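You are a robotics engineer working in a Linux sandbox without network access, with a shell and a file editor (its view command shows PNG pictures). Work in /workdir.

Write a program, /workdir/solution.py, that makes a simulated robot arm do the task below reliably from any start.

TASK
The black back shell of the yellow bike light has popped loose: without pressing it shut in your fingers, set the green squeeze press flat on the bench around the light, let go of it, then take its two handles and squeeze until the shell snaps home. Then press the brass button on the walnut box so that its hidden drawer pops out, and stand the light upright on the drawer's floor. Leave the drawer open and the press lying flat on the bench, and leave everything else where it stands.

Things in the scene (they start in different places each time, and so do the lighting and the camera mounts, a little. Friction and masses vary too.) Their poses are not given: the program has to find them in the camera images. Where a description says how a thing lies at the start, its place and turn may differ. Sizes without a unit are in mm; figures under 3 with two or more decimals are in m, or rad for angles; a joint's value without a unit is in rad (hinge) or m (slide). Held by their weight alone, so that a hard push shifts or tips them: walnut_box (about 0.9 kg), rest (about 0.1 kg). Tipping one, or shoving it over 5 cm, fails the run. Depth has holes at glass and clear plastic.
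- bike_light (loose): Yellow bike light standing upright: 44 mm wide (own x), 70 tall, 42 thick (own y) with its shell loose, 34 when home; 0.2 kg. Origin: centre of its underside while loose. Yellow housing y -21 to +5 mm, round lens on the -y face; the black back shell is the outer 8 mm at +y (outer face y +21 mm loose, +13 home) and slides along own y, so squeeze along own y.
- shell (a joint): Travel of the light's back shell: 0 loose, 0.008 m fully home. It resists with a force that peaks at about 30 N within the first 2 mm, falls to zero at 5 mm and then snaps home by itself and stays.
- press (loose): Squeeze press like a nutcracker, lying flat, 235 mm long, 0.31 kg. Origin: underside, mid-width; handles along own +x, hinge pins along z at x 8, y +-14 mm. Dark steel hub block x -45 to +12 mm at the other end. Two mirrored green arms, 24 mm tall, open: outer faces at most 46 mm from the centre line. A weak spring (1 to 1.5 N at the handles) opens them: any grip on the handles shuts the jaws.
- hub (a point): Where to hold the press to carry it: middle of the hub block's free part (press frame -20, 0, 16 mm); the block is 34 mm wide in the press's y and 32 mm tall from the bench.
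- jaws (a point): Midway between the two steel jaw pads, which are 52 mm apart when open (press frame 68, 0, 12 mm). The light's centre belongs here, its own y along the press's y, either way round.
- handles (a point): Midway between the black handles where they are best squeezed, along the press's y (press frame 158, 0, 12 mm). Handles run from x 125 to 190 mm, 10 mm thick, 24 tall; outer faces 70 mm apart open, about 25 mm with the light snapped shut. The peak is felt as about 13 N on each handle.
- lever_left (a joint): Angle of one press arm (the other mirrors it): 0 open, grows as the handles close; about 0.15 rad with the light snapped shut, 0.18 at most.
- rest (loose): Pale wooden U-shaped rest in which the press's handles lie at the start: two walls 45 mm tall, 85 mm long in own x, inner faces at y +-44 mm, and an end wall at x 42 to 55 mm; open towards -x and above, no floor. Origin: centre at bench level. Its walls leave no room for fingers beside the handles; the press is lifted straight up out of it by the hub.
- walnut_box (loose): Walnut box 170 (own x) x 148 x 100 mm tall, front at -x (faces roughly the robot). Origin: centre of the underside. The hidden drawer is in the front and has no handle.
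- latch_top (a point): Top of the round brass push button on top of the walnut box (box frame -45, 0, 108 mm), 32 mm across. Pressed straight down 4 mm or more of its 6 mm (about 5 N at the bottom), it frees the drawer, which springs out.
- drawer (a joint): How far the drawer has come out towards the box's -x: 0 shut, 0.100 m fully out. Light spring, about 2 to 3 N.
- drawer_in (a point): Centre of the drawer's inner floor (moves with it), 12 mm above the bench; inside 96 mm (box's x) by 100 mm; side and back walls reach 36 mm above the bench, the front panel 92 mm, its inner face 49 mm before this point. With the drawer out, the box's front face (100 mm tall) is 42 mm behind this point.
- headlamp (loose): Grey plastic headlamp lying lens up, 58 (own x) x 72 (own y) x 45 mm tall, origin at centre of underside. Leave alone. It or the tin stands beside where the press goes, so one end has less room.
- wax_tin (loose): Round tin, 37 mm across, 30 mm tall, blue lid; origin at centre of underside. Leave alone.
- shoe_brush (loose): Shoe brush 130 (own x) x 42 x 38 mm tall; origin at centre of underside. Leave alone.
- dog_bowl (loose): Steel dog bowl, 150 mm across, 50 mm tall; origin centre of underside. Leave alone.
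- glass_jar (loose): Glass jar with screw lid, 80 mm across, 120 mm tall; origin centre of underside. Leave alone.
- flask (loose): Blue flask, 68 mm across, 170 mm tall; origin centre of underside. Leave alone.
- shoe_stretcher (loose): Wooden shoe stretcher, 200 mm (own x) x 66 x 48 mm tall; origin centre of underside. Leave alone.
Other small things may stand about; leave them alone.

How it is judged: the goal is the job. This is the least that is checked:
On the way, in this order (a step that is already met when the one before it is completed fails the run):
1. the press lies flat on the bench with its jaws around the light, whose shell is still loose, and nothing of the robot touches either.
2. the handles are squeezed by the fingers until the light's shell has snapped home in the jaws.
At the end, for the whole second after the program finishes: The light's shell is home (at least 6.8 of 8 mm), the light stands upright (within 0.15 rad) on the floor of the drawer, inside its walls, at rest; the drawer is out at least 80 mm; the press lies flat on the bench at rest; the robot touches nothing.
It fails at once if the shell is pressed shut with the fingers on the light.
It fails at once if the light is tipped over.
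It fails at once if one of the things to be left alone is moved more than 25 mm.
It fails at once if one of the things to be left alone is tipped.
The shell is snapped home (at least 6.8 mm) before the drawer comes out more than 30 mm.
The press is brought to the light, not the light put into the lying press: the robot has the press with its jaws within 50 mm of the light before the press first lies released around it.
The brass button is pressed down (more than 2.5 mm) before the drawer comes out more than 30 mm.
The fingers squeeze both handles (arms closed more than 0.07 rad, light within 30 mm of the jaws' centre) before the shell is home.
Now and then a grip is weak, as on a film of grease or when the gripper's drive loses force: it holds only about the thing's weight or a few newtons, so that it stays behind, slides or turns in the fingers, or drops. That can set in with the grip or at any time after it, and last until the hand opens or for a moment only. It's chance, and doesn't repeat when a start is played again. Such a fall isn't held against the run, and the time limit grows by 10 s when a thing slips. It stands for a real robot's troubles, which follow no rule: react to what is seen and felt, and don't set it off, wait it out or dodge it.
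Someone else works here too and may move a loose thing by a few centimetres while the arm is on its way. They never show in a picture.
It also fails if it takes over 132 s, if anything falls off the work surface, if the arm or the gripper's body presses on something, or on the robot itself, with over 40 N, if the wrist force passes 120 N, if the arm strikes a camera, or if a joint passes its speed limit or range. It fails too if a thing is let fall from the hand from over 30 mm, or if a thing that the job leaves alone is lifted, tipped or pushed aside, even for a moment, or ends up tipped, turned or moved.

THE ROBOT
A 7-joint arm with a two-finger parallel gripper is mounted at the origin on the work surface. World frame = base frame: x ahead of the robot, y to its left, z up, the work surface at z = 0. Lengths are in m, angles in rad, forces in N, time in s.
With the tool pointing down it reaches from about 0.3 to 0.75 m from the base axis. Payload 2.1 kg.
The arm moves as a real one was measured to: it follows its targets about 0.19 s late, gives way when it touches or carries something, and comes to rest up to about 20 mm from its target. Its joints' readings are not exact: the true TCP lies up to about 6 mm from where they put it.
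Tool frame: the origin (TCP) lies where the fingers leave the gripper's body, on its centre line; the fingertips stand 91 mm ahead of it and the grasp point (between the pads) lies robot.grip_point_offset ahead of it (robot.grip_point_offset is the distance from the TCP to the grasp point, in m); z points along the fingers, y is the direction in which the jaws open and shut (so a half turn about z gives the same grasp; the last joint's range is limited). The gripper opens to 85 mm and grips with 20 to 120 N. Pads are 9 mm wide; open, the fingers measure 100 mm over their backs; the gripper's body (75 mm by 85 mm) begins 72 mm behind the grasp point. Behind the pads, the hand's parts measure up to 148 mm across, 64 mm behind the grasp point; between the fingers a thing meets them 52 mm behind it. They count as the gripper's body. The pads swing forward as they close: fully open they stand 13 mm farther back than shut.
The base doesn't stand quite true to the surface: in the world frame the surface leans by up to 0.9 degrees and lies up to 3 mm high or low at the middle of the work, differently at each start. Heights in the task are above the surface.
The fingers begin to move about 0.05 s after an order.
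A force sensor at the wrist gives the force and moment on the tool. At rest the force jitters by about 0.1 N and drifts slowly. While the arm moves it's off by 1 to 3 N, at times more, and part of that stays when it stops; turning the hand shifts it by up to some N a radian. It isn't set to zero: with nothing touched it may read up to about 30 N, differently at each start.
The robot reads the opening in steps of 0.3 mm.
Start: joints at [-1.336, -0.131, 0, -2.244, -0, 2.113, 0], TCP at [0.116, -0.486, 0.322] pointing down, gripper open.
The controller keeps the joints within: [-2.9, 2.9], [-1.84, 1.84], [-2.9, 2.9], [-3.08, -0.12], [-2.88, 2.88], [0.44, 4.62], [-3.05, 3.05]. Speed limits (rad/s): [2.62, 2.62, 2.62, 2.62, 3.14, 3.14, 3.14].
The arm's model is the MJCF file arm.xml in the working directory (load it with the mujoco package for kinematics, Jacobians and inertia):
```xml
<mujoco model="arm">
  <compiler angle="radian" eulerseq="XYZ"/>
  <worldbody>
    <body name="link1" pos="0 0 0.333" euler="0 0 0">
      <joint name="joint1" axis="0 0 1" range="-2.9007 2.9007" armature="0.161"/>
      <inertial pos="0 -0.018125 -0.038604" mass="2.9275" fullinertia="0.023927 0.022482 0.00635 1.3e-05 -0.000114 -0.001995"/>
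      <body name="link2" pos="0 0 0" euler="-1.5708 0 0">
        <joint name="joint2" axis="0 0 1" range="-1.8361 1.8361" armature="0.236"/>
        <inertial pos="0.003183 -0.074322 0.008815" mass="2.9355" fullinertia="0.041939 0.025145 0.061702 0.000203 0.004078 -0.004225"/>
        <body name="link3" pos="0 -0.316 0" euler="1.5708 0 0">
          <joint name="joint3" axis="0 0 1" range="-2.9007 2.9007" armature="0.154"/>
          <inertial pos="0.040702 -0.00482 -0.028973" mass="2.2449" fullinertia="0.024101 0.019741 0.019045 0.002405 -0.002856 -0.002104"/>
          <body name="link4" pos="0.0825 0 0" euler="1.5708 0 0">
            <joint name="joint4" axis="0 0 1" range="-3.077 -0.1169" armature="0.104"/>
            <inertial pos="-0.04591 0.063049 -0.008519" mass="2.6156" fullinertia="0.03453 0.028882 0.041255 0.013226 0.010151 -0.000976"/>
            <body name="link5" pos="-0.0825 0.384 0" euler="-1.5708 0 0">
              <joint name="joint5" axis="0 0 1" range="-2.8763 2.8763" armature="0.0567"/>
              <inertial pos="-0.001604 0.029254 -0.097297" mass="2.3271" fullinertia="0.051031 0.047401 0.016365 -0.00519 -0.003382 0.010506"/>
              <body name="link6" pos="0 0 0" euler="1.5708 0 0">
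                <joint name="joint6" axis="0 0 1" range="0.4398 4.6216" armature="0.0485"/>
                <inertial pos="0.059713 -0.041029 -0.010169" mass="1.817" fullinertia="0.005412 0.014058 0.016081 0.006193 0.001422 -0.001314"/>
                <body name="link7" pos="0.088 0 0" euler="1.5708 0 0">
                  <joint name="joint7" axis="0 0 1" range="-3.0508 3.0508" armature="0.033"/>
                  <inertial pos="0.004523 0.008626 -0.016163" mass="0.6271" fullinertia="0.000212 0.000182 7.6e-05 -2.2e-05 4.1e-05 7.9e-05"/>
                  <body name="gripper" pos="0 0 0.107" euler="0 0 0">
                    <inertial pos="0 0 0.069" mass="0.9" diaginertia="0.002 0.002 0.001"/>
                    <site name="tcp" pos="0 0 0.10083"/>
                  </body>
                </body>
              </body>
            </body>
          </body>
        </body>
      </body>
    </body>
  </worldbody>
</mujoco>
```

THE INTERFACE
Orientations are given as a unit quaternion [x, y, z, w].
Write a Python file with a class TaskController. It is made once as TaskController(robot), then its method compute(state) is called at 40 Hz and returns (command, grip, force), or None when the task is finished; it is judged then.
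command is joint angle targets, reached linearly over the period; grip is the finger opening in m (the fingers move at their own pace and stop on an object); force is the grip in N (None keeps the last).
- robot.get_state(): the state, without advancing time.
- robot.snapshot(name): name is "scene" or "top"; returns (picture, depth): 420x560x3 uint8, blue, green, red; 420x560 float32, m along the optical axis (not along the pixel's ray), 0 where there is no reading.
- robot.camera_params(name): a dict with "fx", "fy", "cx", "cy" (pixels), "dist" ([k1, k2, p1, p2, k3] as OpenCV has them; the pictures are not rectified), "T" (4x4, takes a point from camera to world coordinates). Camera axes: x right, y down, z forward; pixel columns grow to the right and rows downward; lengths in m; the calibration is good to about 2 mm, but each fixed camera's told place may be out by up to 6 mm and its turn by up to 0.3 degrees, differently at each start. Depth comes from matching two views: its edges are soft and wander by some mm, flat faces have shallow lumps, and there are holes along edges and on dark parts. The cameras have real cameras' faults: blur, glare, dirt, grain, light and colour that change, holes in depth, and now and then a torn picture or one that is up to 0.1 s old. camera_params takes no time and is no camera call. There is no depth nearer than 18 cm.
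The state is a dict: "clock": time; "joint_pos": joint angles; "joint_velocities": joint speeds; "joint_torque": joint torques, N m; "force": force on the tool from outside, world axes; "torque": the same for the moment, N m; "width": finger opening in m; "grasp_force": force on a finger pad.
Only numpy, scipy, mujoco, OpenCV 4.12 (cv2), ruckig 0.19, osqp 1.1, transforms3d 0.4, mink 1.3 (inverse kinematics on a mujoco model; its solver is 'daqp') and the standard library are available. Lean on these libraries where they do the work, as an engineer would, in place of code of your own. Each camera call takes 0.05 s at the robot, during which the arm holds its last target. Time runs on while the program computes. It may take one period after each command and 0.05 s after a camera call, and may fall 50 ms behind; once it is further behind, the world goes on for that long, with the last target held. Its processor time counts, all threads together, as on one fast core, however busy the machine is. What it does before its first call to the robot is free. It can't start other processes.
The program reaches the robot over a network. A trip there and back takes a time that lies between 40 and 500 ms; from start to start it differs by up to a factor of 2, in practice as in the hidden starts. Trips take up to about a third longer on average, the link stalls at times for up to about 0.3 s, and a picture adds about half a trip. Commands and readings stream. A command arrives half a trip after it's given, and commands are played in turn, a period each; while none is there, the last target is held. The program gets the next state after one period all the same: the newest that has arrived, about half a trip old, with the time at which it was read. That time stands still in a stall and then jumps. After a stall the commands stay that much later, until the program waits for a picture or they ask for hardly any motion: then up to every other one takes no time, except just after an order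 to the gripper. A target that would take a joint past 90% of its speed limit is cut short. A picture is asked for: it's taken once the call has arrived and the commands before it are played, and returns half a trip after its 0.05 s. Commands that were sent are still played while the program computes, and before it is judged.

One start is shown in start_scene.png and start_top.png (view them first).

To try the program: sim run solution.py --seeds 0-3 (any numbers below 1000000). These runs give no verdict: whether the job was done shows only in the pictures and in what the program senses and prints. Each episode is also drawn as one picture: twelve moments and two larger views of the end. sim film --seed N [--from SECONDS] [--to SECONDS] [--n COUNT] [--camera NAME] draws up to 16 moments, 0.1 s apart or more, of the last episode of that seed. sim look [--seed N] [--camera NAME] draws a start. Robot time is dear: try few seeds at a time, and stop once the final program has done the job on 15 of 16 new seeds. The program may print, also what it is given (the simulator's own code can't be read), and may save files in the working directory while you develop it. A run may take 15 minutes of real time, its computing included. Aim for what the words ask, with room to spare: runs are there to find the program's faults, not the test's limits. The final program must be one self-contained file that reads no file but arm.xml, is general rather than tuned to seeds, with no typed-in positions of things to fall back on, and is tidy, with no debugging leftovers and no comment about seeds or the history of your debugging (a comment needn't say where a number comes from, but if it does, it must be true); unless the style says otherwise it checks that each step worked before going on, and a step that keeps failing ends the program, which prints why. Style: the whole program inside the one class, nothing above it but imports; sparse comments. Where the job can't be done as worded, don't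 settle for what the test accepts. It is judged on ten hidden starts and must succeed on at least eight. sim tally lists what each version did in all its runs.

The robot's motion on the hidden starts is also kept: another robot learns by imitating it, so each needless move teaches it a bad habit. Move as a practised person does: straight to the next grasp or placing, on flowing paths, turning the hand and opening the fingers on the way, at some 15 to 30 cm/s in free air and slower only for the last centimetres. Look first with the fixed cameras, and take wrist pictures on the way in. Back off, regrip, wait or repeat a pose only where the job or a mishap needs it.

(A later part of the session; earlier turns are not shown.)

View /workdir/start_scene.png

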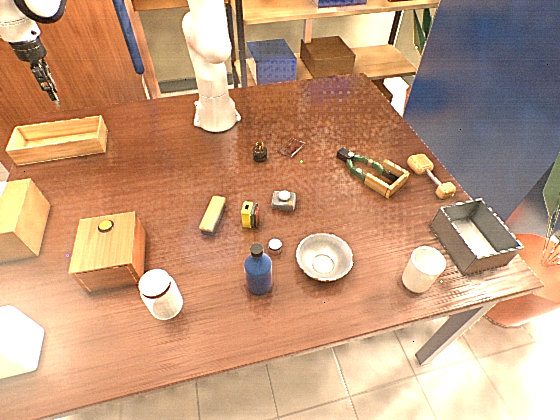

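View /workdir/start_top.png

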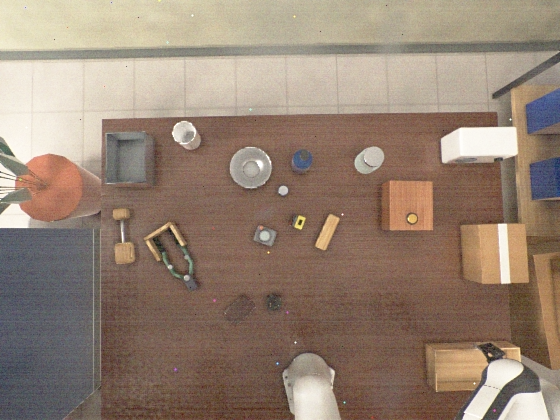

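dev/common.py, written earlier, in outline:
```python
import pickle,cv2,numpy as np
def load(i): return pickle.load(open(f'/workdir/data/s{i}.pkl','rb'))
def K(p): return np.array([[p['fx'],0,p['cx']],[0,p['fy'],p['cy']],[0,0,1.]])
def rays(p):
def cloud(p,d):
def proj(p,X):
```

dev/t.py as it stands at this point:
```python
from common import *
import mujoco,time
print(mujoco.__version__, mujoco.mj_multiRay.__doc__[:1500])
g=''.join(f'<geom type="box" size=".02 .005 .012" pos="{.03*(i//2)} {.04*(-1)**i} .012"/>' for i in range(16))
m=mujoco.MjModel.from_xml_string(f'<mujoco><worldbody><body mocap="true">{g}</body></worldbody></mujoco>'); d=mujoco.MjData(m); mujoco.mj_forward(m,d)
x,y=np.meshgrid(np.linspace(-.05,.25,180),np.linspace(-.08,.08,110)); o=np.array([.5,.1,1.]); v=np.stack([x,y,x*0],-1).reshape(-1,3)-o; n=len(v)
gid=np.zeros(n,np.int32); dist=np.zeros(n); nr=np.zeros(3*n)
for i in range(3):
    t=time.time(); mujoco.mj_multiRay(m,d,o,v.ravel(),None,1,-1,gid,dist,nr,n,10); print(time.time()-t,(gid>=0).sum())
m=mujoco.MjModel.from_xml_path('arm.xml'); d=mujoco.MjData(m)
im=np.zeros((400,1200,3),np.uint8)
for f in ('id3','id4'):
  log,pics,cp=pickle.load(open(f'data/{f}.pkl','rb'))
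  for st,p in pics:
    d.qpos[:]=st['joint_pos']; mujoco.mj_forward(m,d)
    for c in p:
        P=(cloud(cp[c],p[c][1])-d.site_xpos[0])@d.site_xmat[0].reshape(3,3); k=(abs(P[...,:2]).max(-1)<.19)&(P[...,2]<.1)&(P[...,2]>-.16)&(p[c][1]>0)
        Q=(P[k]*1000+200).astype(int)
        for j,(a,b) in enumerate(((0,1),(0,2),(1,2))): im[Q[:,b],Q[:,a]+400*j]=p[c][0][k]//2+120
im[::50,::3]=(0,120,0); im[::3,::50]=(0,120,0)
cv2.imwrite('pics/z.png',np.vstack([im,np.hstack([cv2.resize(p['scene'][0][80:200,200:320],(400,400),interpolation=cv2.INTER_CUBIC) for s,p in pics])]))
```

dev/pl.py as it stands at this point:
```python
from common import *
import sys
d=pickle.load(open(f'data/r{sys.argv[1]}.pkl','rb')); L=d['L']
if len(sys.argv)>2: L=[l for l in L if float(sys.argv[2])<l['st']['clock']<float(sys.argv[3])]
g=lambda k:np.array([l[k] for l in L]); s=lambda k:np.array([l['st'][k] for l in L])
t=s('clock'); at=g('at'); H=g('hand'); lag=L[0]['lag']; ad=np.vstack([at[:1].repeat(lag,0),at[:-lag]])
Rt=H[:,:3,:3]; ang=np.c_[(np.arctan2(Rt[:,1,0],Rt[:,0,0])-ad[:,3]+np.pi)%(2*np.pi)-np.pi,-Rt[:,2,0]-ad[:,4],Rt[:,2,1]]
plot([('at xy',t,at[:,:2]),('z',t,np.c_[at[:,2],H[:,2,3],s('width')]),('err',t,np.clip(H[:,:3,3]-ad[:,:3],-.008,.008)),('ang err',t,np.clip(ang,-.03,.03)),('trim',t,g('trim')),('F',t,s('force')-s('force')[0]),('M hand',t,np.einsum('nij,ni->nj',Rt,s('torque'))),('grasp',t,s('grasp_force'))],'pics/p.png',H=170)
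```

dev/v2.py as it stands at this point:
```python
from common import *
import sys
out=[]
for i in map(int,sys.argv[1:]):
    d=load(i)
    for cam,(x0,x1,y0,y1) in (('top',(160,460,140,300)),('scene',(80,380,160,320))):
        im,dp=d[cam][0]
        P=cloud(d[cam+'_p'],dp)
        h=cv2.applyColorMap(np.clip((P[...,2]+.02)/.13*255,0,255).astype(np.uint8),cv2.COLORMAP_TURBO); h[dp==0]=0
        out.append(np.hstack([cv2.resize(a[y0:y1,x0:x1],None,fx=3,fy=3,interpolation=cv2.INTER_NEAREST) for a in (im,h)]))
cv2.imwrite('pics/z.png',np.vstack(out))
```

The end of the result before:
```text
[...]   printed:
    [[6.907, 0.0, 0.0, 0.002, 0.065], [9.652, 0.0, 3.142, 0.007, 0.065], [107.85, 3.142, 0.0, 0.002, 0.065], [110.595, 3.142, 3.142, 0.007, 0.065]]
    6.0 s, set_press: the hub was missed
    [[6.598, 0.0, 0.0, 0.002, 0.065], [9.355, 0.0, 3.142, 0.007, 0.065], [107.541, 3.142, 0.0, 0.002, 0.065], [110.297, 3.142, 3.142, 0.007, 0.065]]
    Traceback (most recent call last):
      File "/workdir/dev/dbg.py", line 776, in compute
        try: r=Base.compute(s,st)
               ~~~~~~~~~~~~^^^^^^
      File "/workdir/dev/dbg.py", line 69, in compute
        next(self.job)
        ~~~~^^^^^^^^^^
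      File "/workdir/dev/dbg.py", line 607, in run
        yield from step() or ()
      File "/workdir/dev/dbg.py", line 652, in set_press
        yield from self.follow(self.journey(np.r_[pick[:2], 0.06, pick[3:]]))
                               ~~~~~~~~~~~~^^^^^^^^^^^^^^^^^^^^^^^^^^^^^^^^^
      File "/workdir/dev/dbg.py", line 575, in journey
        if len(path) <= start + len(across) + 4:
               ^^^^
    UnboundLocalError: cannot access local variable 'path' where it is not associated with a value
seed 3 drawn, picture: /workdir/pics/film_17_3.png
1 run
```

```bash
cd /workdir; cat > dev/sn.py <<'E'
from common import *
import sys
d=pickle.load(open(f'data/r{sys.argv[1]}.pkl','rb')); out=[]
for s in d['snaps'][2:]:
    p=dict(d['cp'][s['cam']],T=s['T']); H=d['L'][min(s['k'],len(d['L'])-1)]['hand']; u,v=proj(p,H[:3,3])[0].astype(int)
    im=np.pad(np.clip(s['pic'].astype(float),0,255).astype(np.uint8),((60,60),(60,60),(0,0)))[v+15:v+135,u:u+120]
    im=cv2.resize(im,None,fx=3,fy=3,interpolation=cv2.INTER_CUBIC); cv2.putText(im,'%.1f'%s['st']['clock'],(3,15),0,.5,(255,255,0)); out.append(im)
while len(out)%5: out.append(out[0]*0)
cv2.imwrite('pics/z.png',np.vstack([np.hstack(out[i:i+5]) for i in range(0,len(out),5)]))
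E
python dev/sn.py 3
```

View /workdir/pics/p.png

View /workdir/pics/z.png

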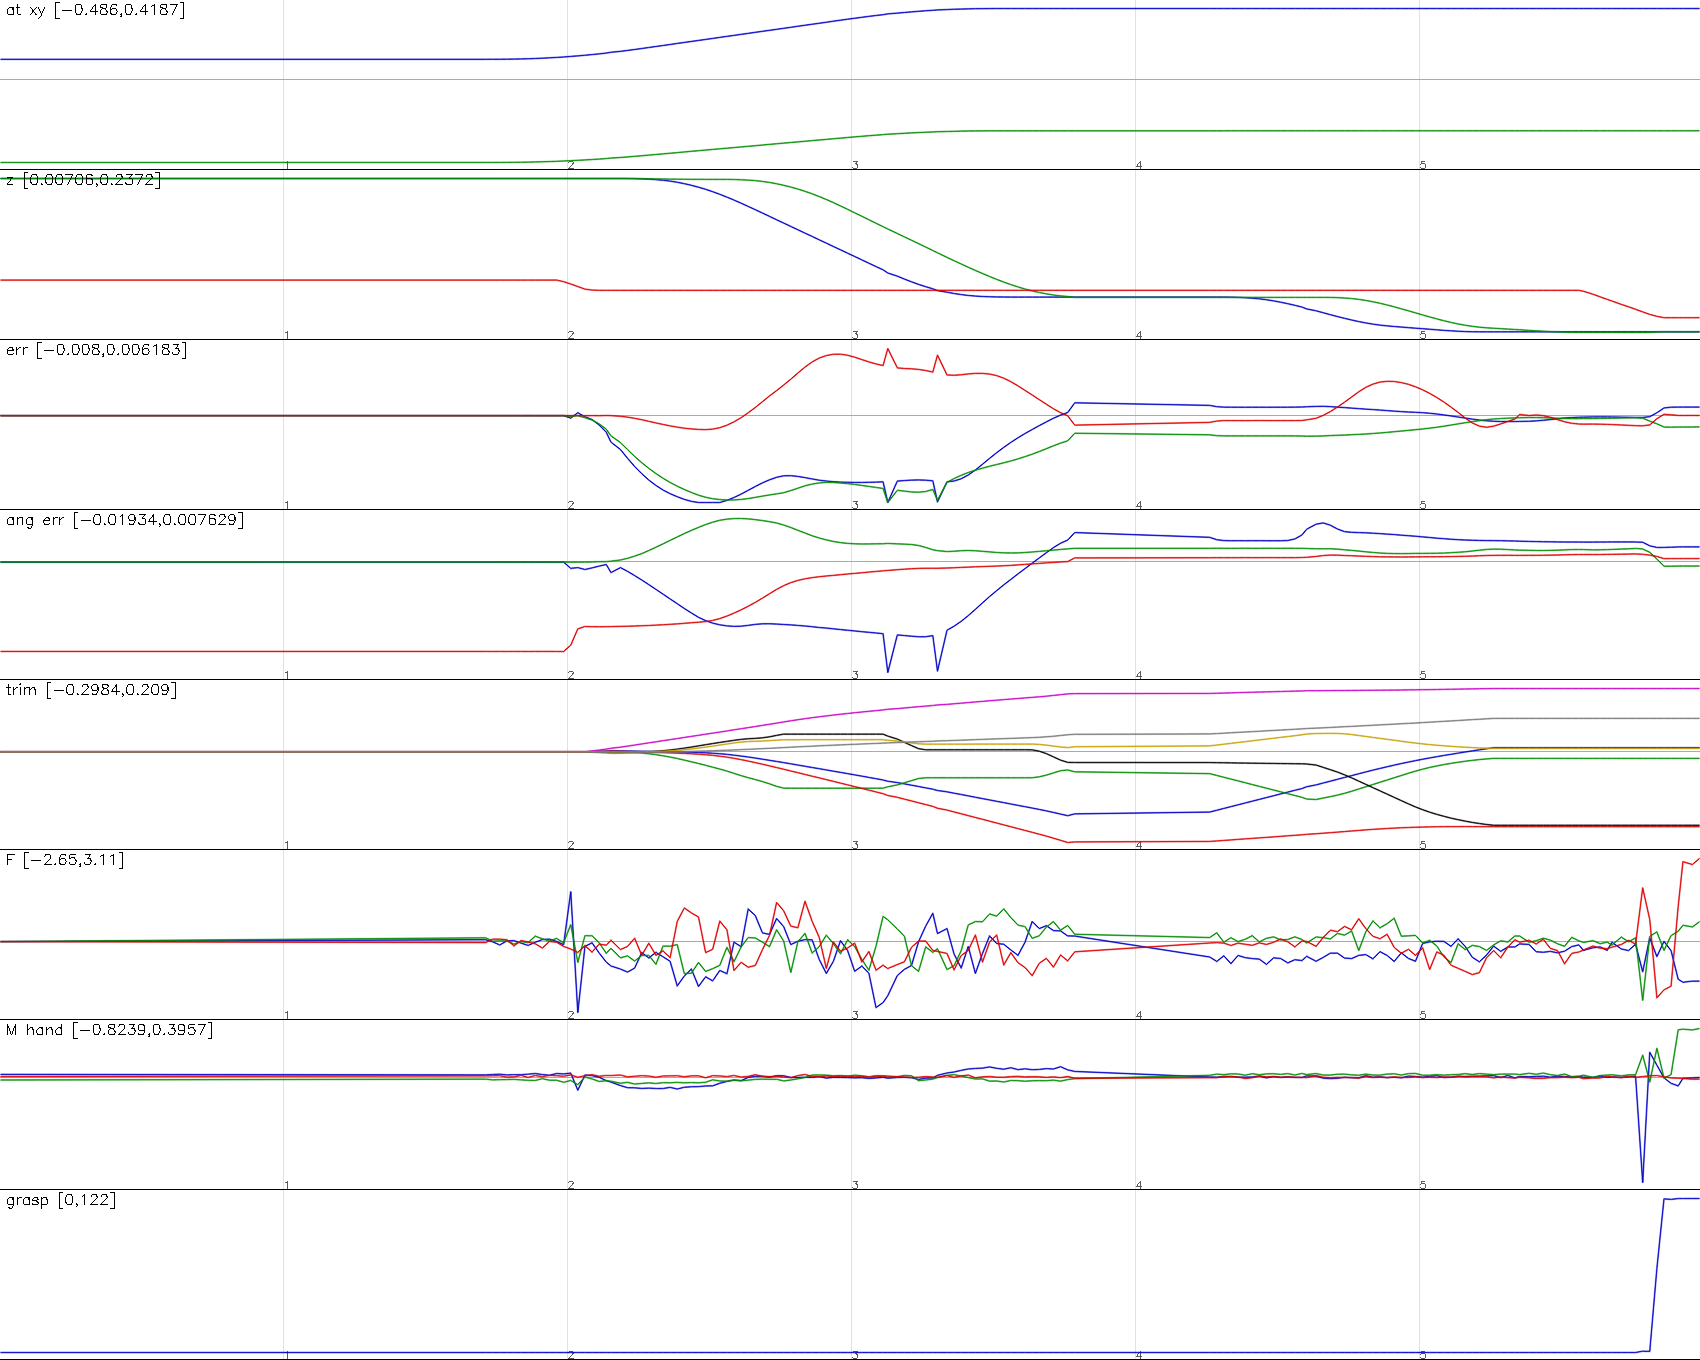

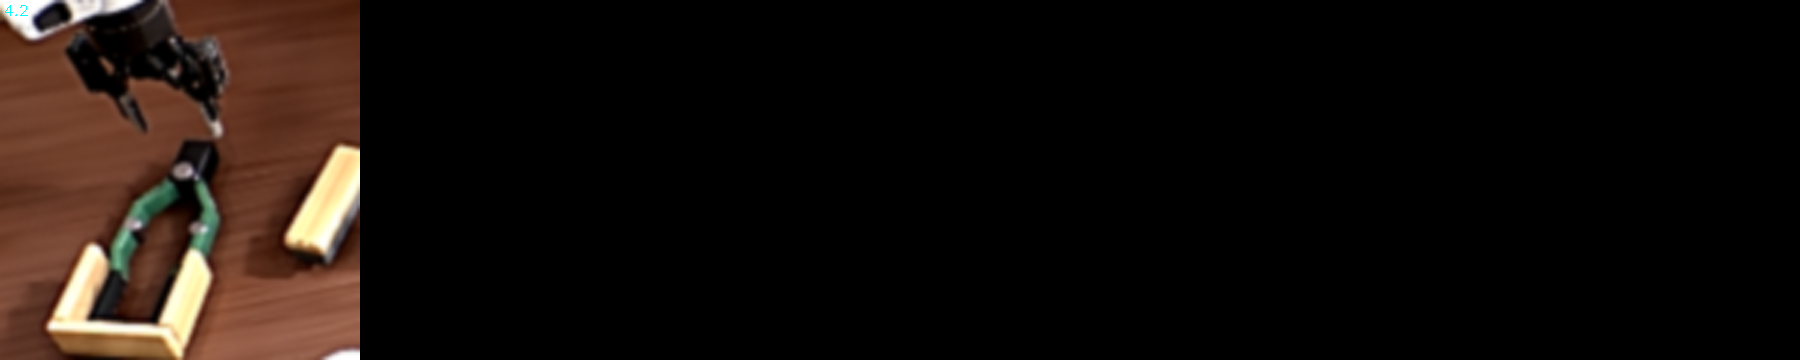

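```bash
cd /workdir; export OMP_NUM_THREADS=1 OPENBLAS_NUM_THREADS=1; cat > dev/off.py <<'E'
from common import *
import sys,time
np.set_printoptions(precision=4,suppress=True,linewidth=170)
exec(''.join(open(f'/workdir/dev/{n}.py').read() for n in ('head','const','vision','see','motion','task')))
class R:
    def __init__(s,i,k=0): s.d=load(i); s.k=k
    def camera_params(s,n): return s.d[n+'_p']
    def snapshot(s,n): return s.d[n][s.k]
    def get_state(s): return s.d['st']
E
cat > dev/lay.py <<'E'
from off import *
print([round(l['st']['width'],4) for l in pickle.load(open('data/r3.pkl','rb'))['L'][-12:]])
out=[]
for i in range(14):
    c=TaskController(R(i)); c.survey(); c.plan_placing(); v=c.shoot(c.cams[0]); T=c.things['light']
    x,y=np.meshgrid(np.arange(-.18,.18,.001),np.arange(-.15,.15,.001))
    uv=c.project(c.cams[0],c.apply(T,np.stack([x,y,x*0+.03],-1).reshape(-1,3))).reshape(*x.shape,2).astype(np.float32)
    im=np.clip(cv2.remap(v.picture,uv,None,cv2.INTER_CUBIC),0,255).astype(np.uint8)
    for p in (c.apply(np.linalg.inv(T),c.clutter)[:,:2]*1000+(180,150)).astype(int): cv2.circle(im,tuple(map(int,p)),0,(255,0,0))
    o=np.array([(-113,17),(-60,17),(-27,43),(27,45),(55,35),(85,35),(85,50),(95,50),(95,35),(122,35)]); o=np.vstack([o,o[::-1]*(1,-1)])
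    for s,col in ((1,(0,255,0)),(-1,(0,255,255))): cv2.polylines(im,[(o*(s,1)+(180,150)).astype(np.int32)],True,col)
    cv2.putText(im,'%d yaw %.0f r %.2f'%(i,c.yaw_of(T)*57.3,np.hypot(*T[:2,3])),(3,15),0,.5,(255,255,0)); out.append(im)
out.append(im*0)
cv2.imwrite('pics/z.png',np.vstack([np.hstack(out[i:i+5]) for i in range(0,15,5)]))
E
python dev/lay.py
```

View /workdir/pics/z.png

```text
[0.0489, 0.0455, 0.0416, 0.0378, 0.034, 0.0312, 0.0291, 0.0291, 0.0291, 0.0291, 0.0291, 0.0291]
[[7.645, 0.0, 0.0, 0.0, 0.065], [112.822, 0.0, 3.142, 0.0, 0.065], [107.762, 3.142, 0.0, 0.0, 0.065], [12.939, 3.142, 3.142, 0.0, 0.065]]
[[4.875, 0.0, 0.0, 0.007, 0.065], [111.538, 0.0, 3.142, 0.002, 0.065], [105.818, 3.142, 0.0, 0.007, 0.065], [112.48, 3.142, 3.142, 0.002, 0.065]]
[[111.699, 0.0, 0.0, 0.003, 0.065], [4.966, 0.0, 3.142, 0.007, 0.065], [111.79, 3.142, 0.0, 0.003, 0.065], [105.057, 3.142, 3.142, 0.007, 0.065]]
[[5.653, 0.0, 0.0, 0.005, 0.065], [7.963, 0.0, 3.142, 0.011, 0.065], [106.596, 3.142, 0.0, 0.005, 0.065], [108.905, 3.142, 3.142, 0.011, 0.065]]
[[8.916, 0.0, 0.0, 0.0, 0.105], [10.123, 0.0, 3.142, 0.0, 0.067], [109.859, 3.142, 0.0, 0.0, 0.105], [11.066, 3.142, 3.142, 0.0, 0.067]]
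[[107.841, 0.0, 0.0, 0.01, 0.065], [6.448, 0.0, 3.142, 0.004, 0.065], [8.784, 3.142, 0.0, 0.01, 0.065], [107.39, 3.142, 3.142, 0.004, 0.065]]
[[109.078, 0.0, 0.0, 0.009, 0.065], [6.537, 0.0, 3.142, 0.003, 0.065], [109.193, 3.142, 0.0, 0.009, 0.065], [106.653, 3.142, 3.142, 0.003, 0.065]]
[[8.656, 0.0, 0.0, 0.0, 0.065], [10.383, 0.0, 3.142, 0.002, 0.065], [108.636, 3.142, 0.0, 0.0, 0.065], [10.362, 3.142, 3.142, 0.002, 0.065]]
[[8.015, 0.0, 0.0, 0.01, 0.065], [5.018, 0.0, 3.142, 0.007, 0.065], [108.958, 3.142, 0.0, 0.01, 0.065], [105.961, 3.142, 3.142, 0.007, 0.065]]
[[7.272, 0.0, 0.0, 0.002, 0.065], [9.244, 0.0, 3.142, 0.008, 0.065], [107.143, 3.142, 0.0, 0.002, 0.065], [109.115, 3.142, 3.142, 0.008, 0.065]]
[[7.779, 0.0, 0.0, 0.004, 0.065], [8.992, 0.0, 3.142, 0.0, 0.065], [8.722, 3.142, 0.0, 0.004, 0.065], [109.934, 3.142, 3.142, 0.0, 0.065]]
[[9.393, 0.0, 0.0, 0.0, 0.065], [8.923, 0.0, 3.142, 0.0, 0.065], [110.336, 3.142, 0.0, 0.0, 0.065], [9.865, 3.142, 3.142, 0.0, 0.065]]
[[4.523, 0.0, 0.0, 0.008, 0.065], [111.915, 0.0, 3.142, 0.002, 0.065], [104.619, 3.142, 0.0, 0.008, 0.065], [112.011, 3.142, 3.142, 0.002, 0.065]]
[[10.856, 0.0, 0.0, 0.0, 0.188], [113.97, 0.0, 3.142, 0.0, 0.188], [111.799, 3.142, 0.0, 0.0, 0.188], [114.912, 3.142, 3.142, 0.0, 0.188]]
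```

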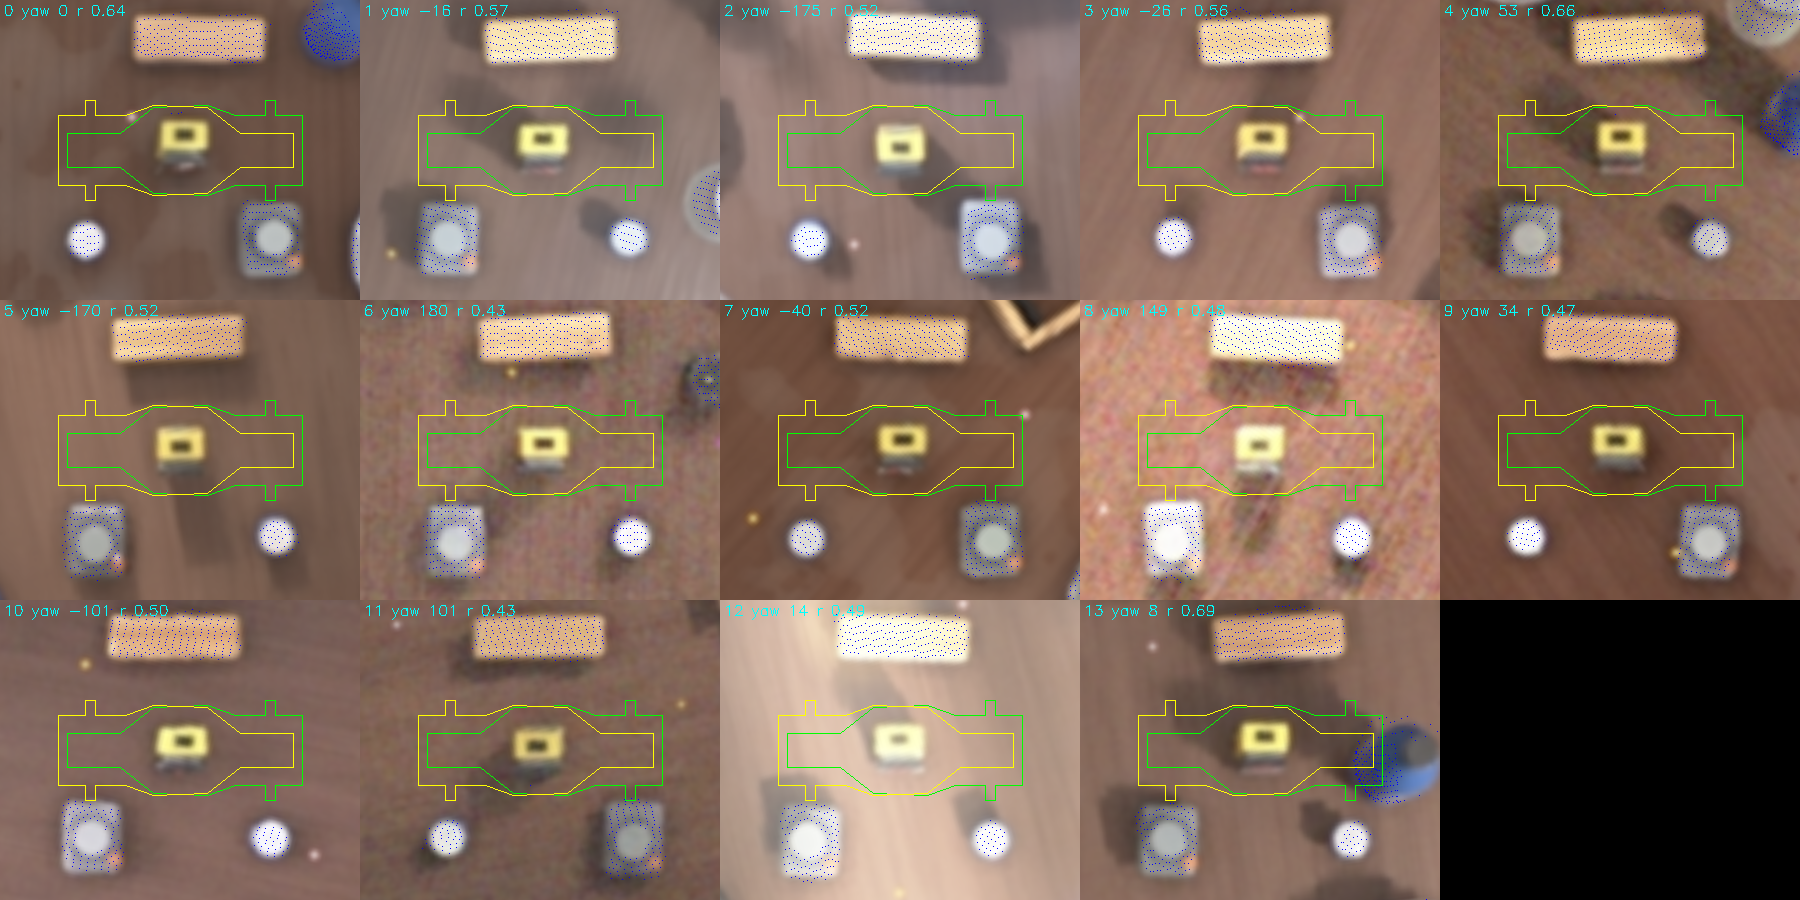

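```bash
cd /workdir; export OMP_NUM_THREADS=1 OPENBLAS_NUM_THREADS=1; cat > dev/t.py <<'E'
from off import *
out=[]
for i in (13,4):
    c=TaskController(R(i)); c.survey(); T=c.things['light']; print(T[:2,3])
    for cam in c.cams:
        v=c.shoot(cam); u,w=c.project(cam,T[:3,3])[0].astype(int)
        out.append(cv2.resize(c.robot.snapshot(cam.name)[0][w-70:w+70,u-70:u+70],None,fx=3,fy=3,interpolation=cv2.INTER_CUBIC))
        P=c.apply(np.linalg.inv(T),c.cloud(v).reshape(-1,3)); k=(P[:,2]>.155)&(P[:,2]<.18)&(np.hypot(P[:,0],P[:,1])<.25); print(np.median(P[k],0))
cv2.imwrite('pics/z.png',np.hstack(out))
E
python dev/t.py
```

View /workdir/pics/z.png

```text
[ 0.6855 -0.0174]
[0.1261 0.0206 0.1643]
[0.1326 0.0171 0.1662]
[0.6617 0.0641]
[ 0.1773 -0.028   0.166 ]
[ 0.18   -0.0346  0.1691]
```

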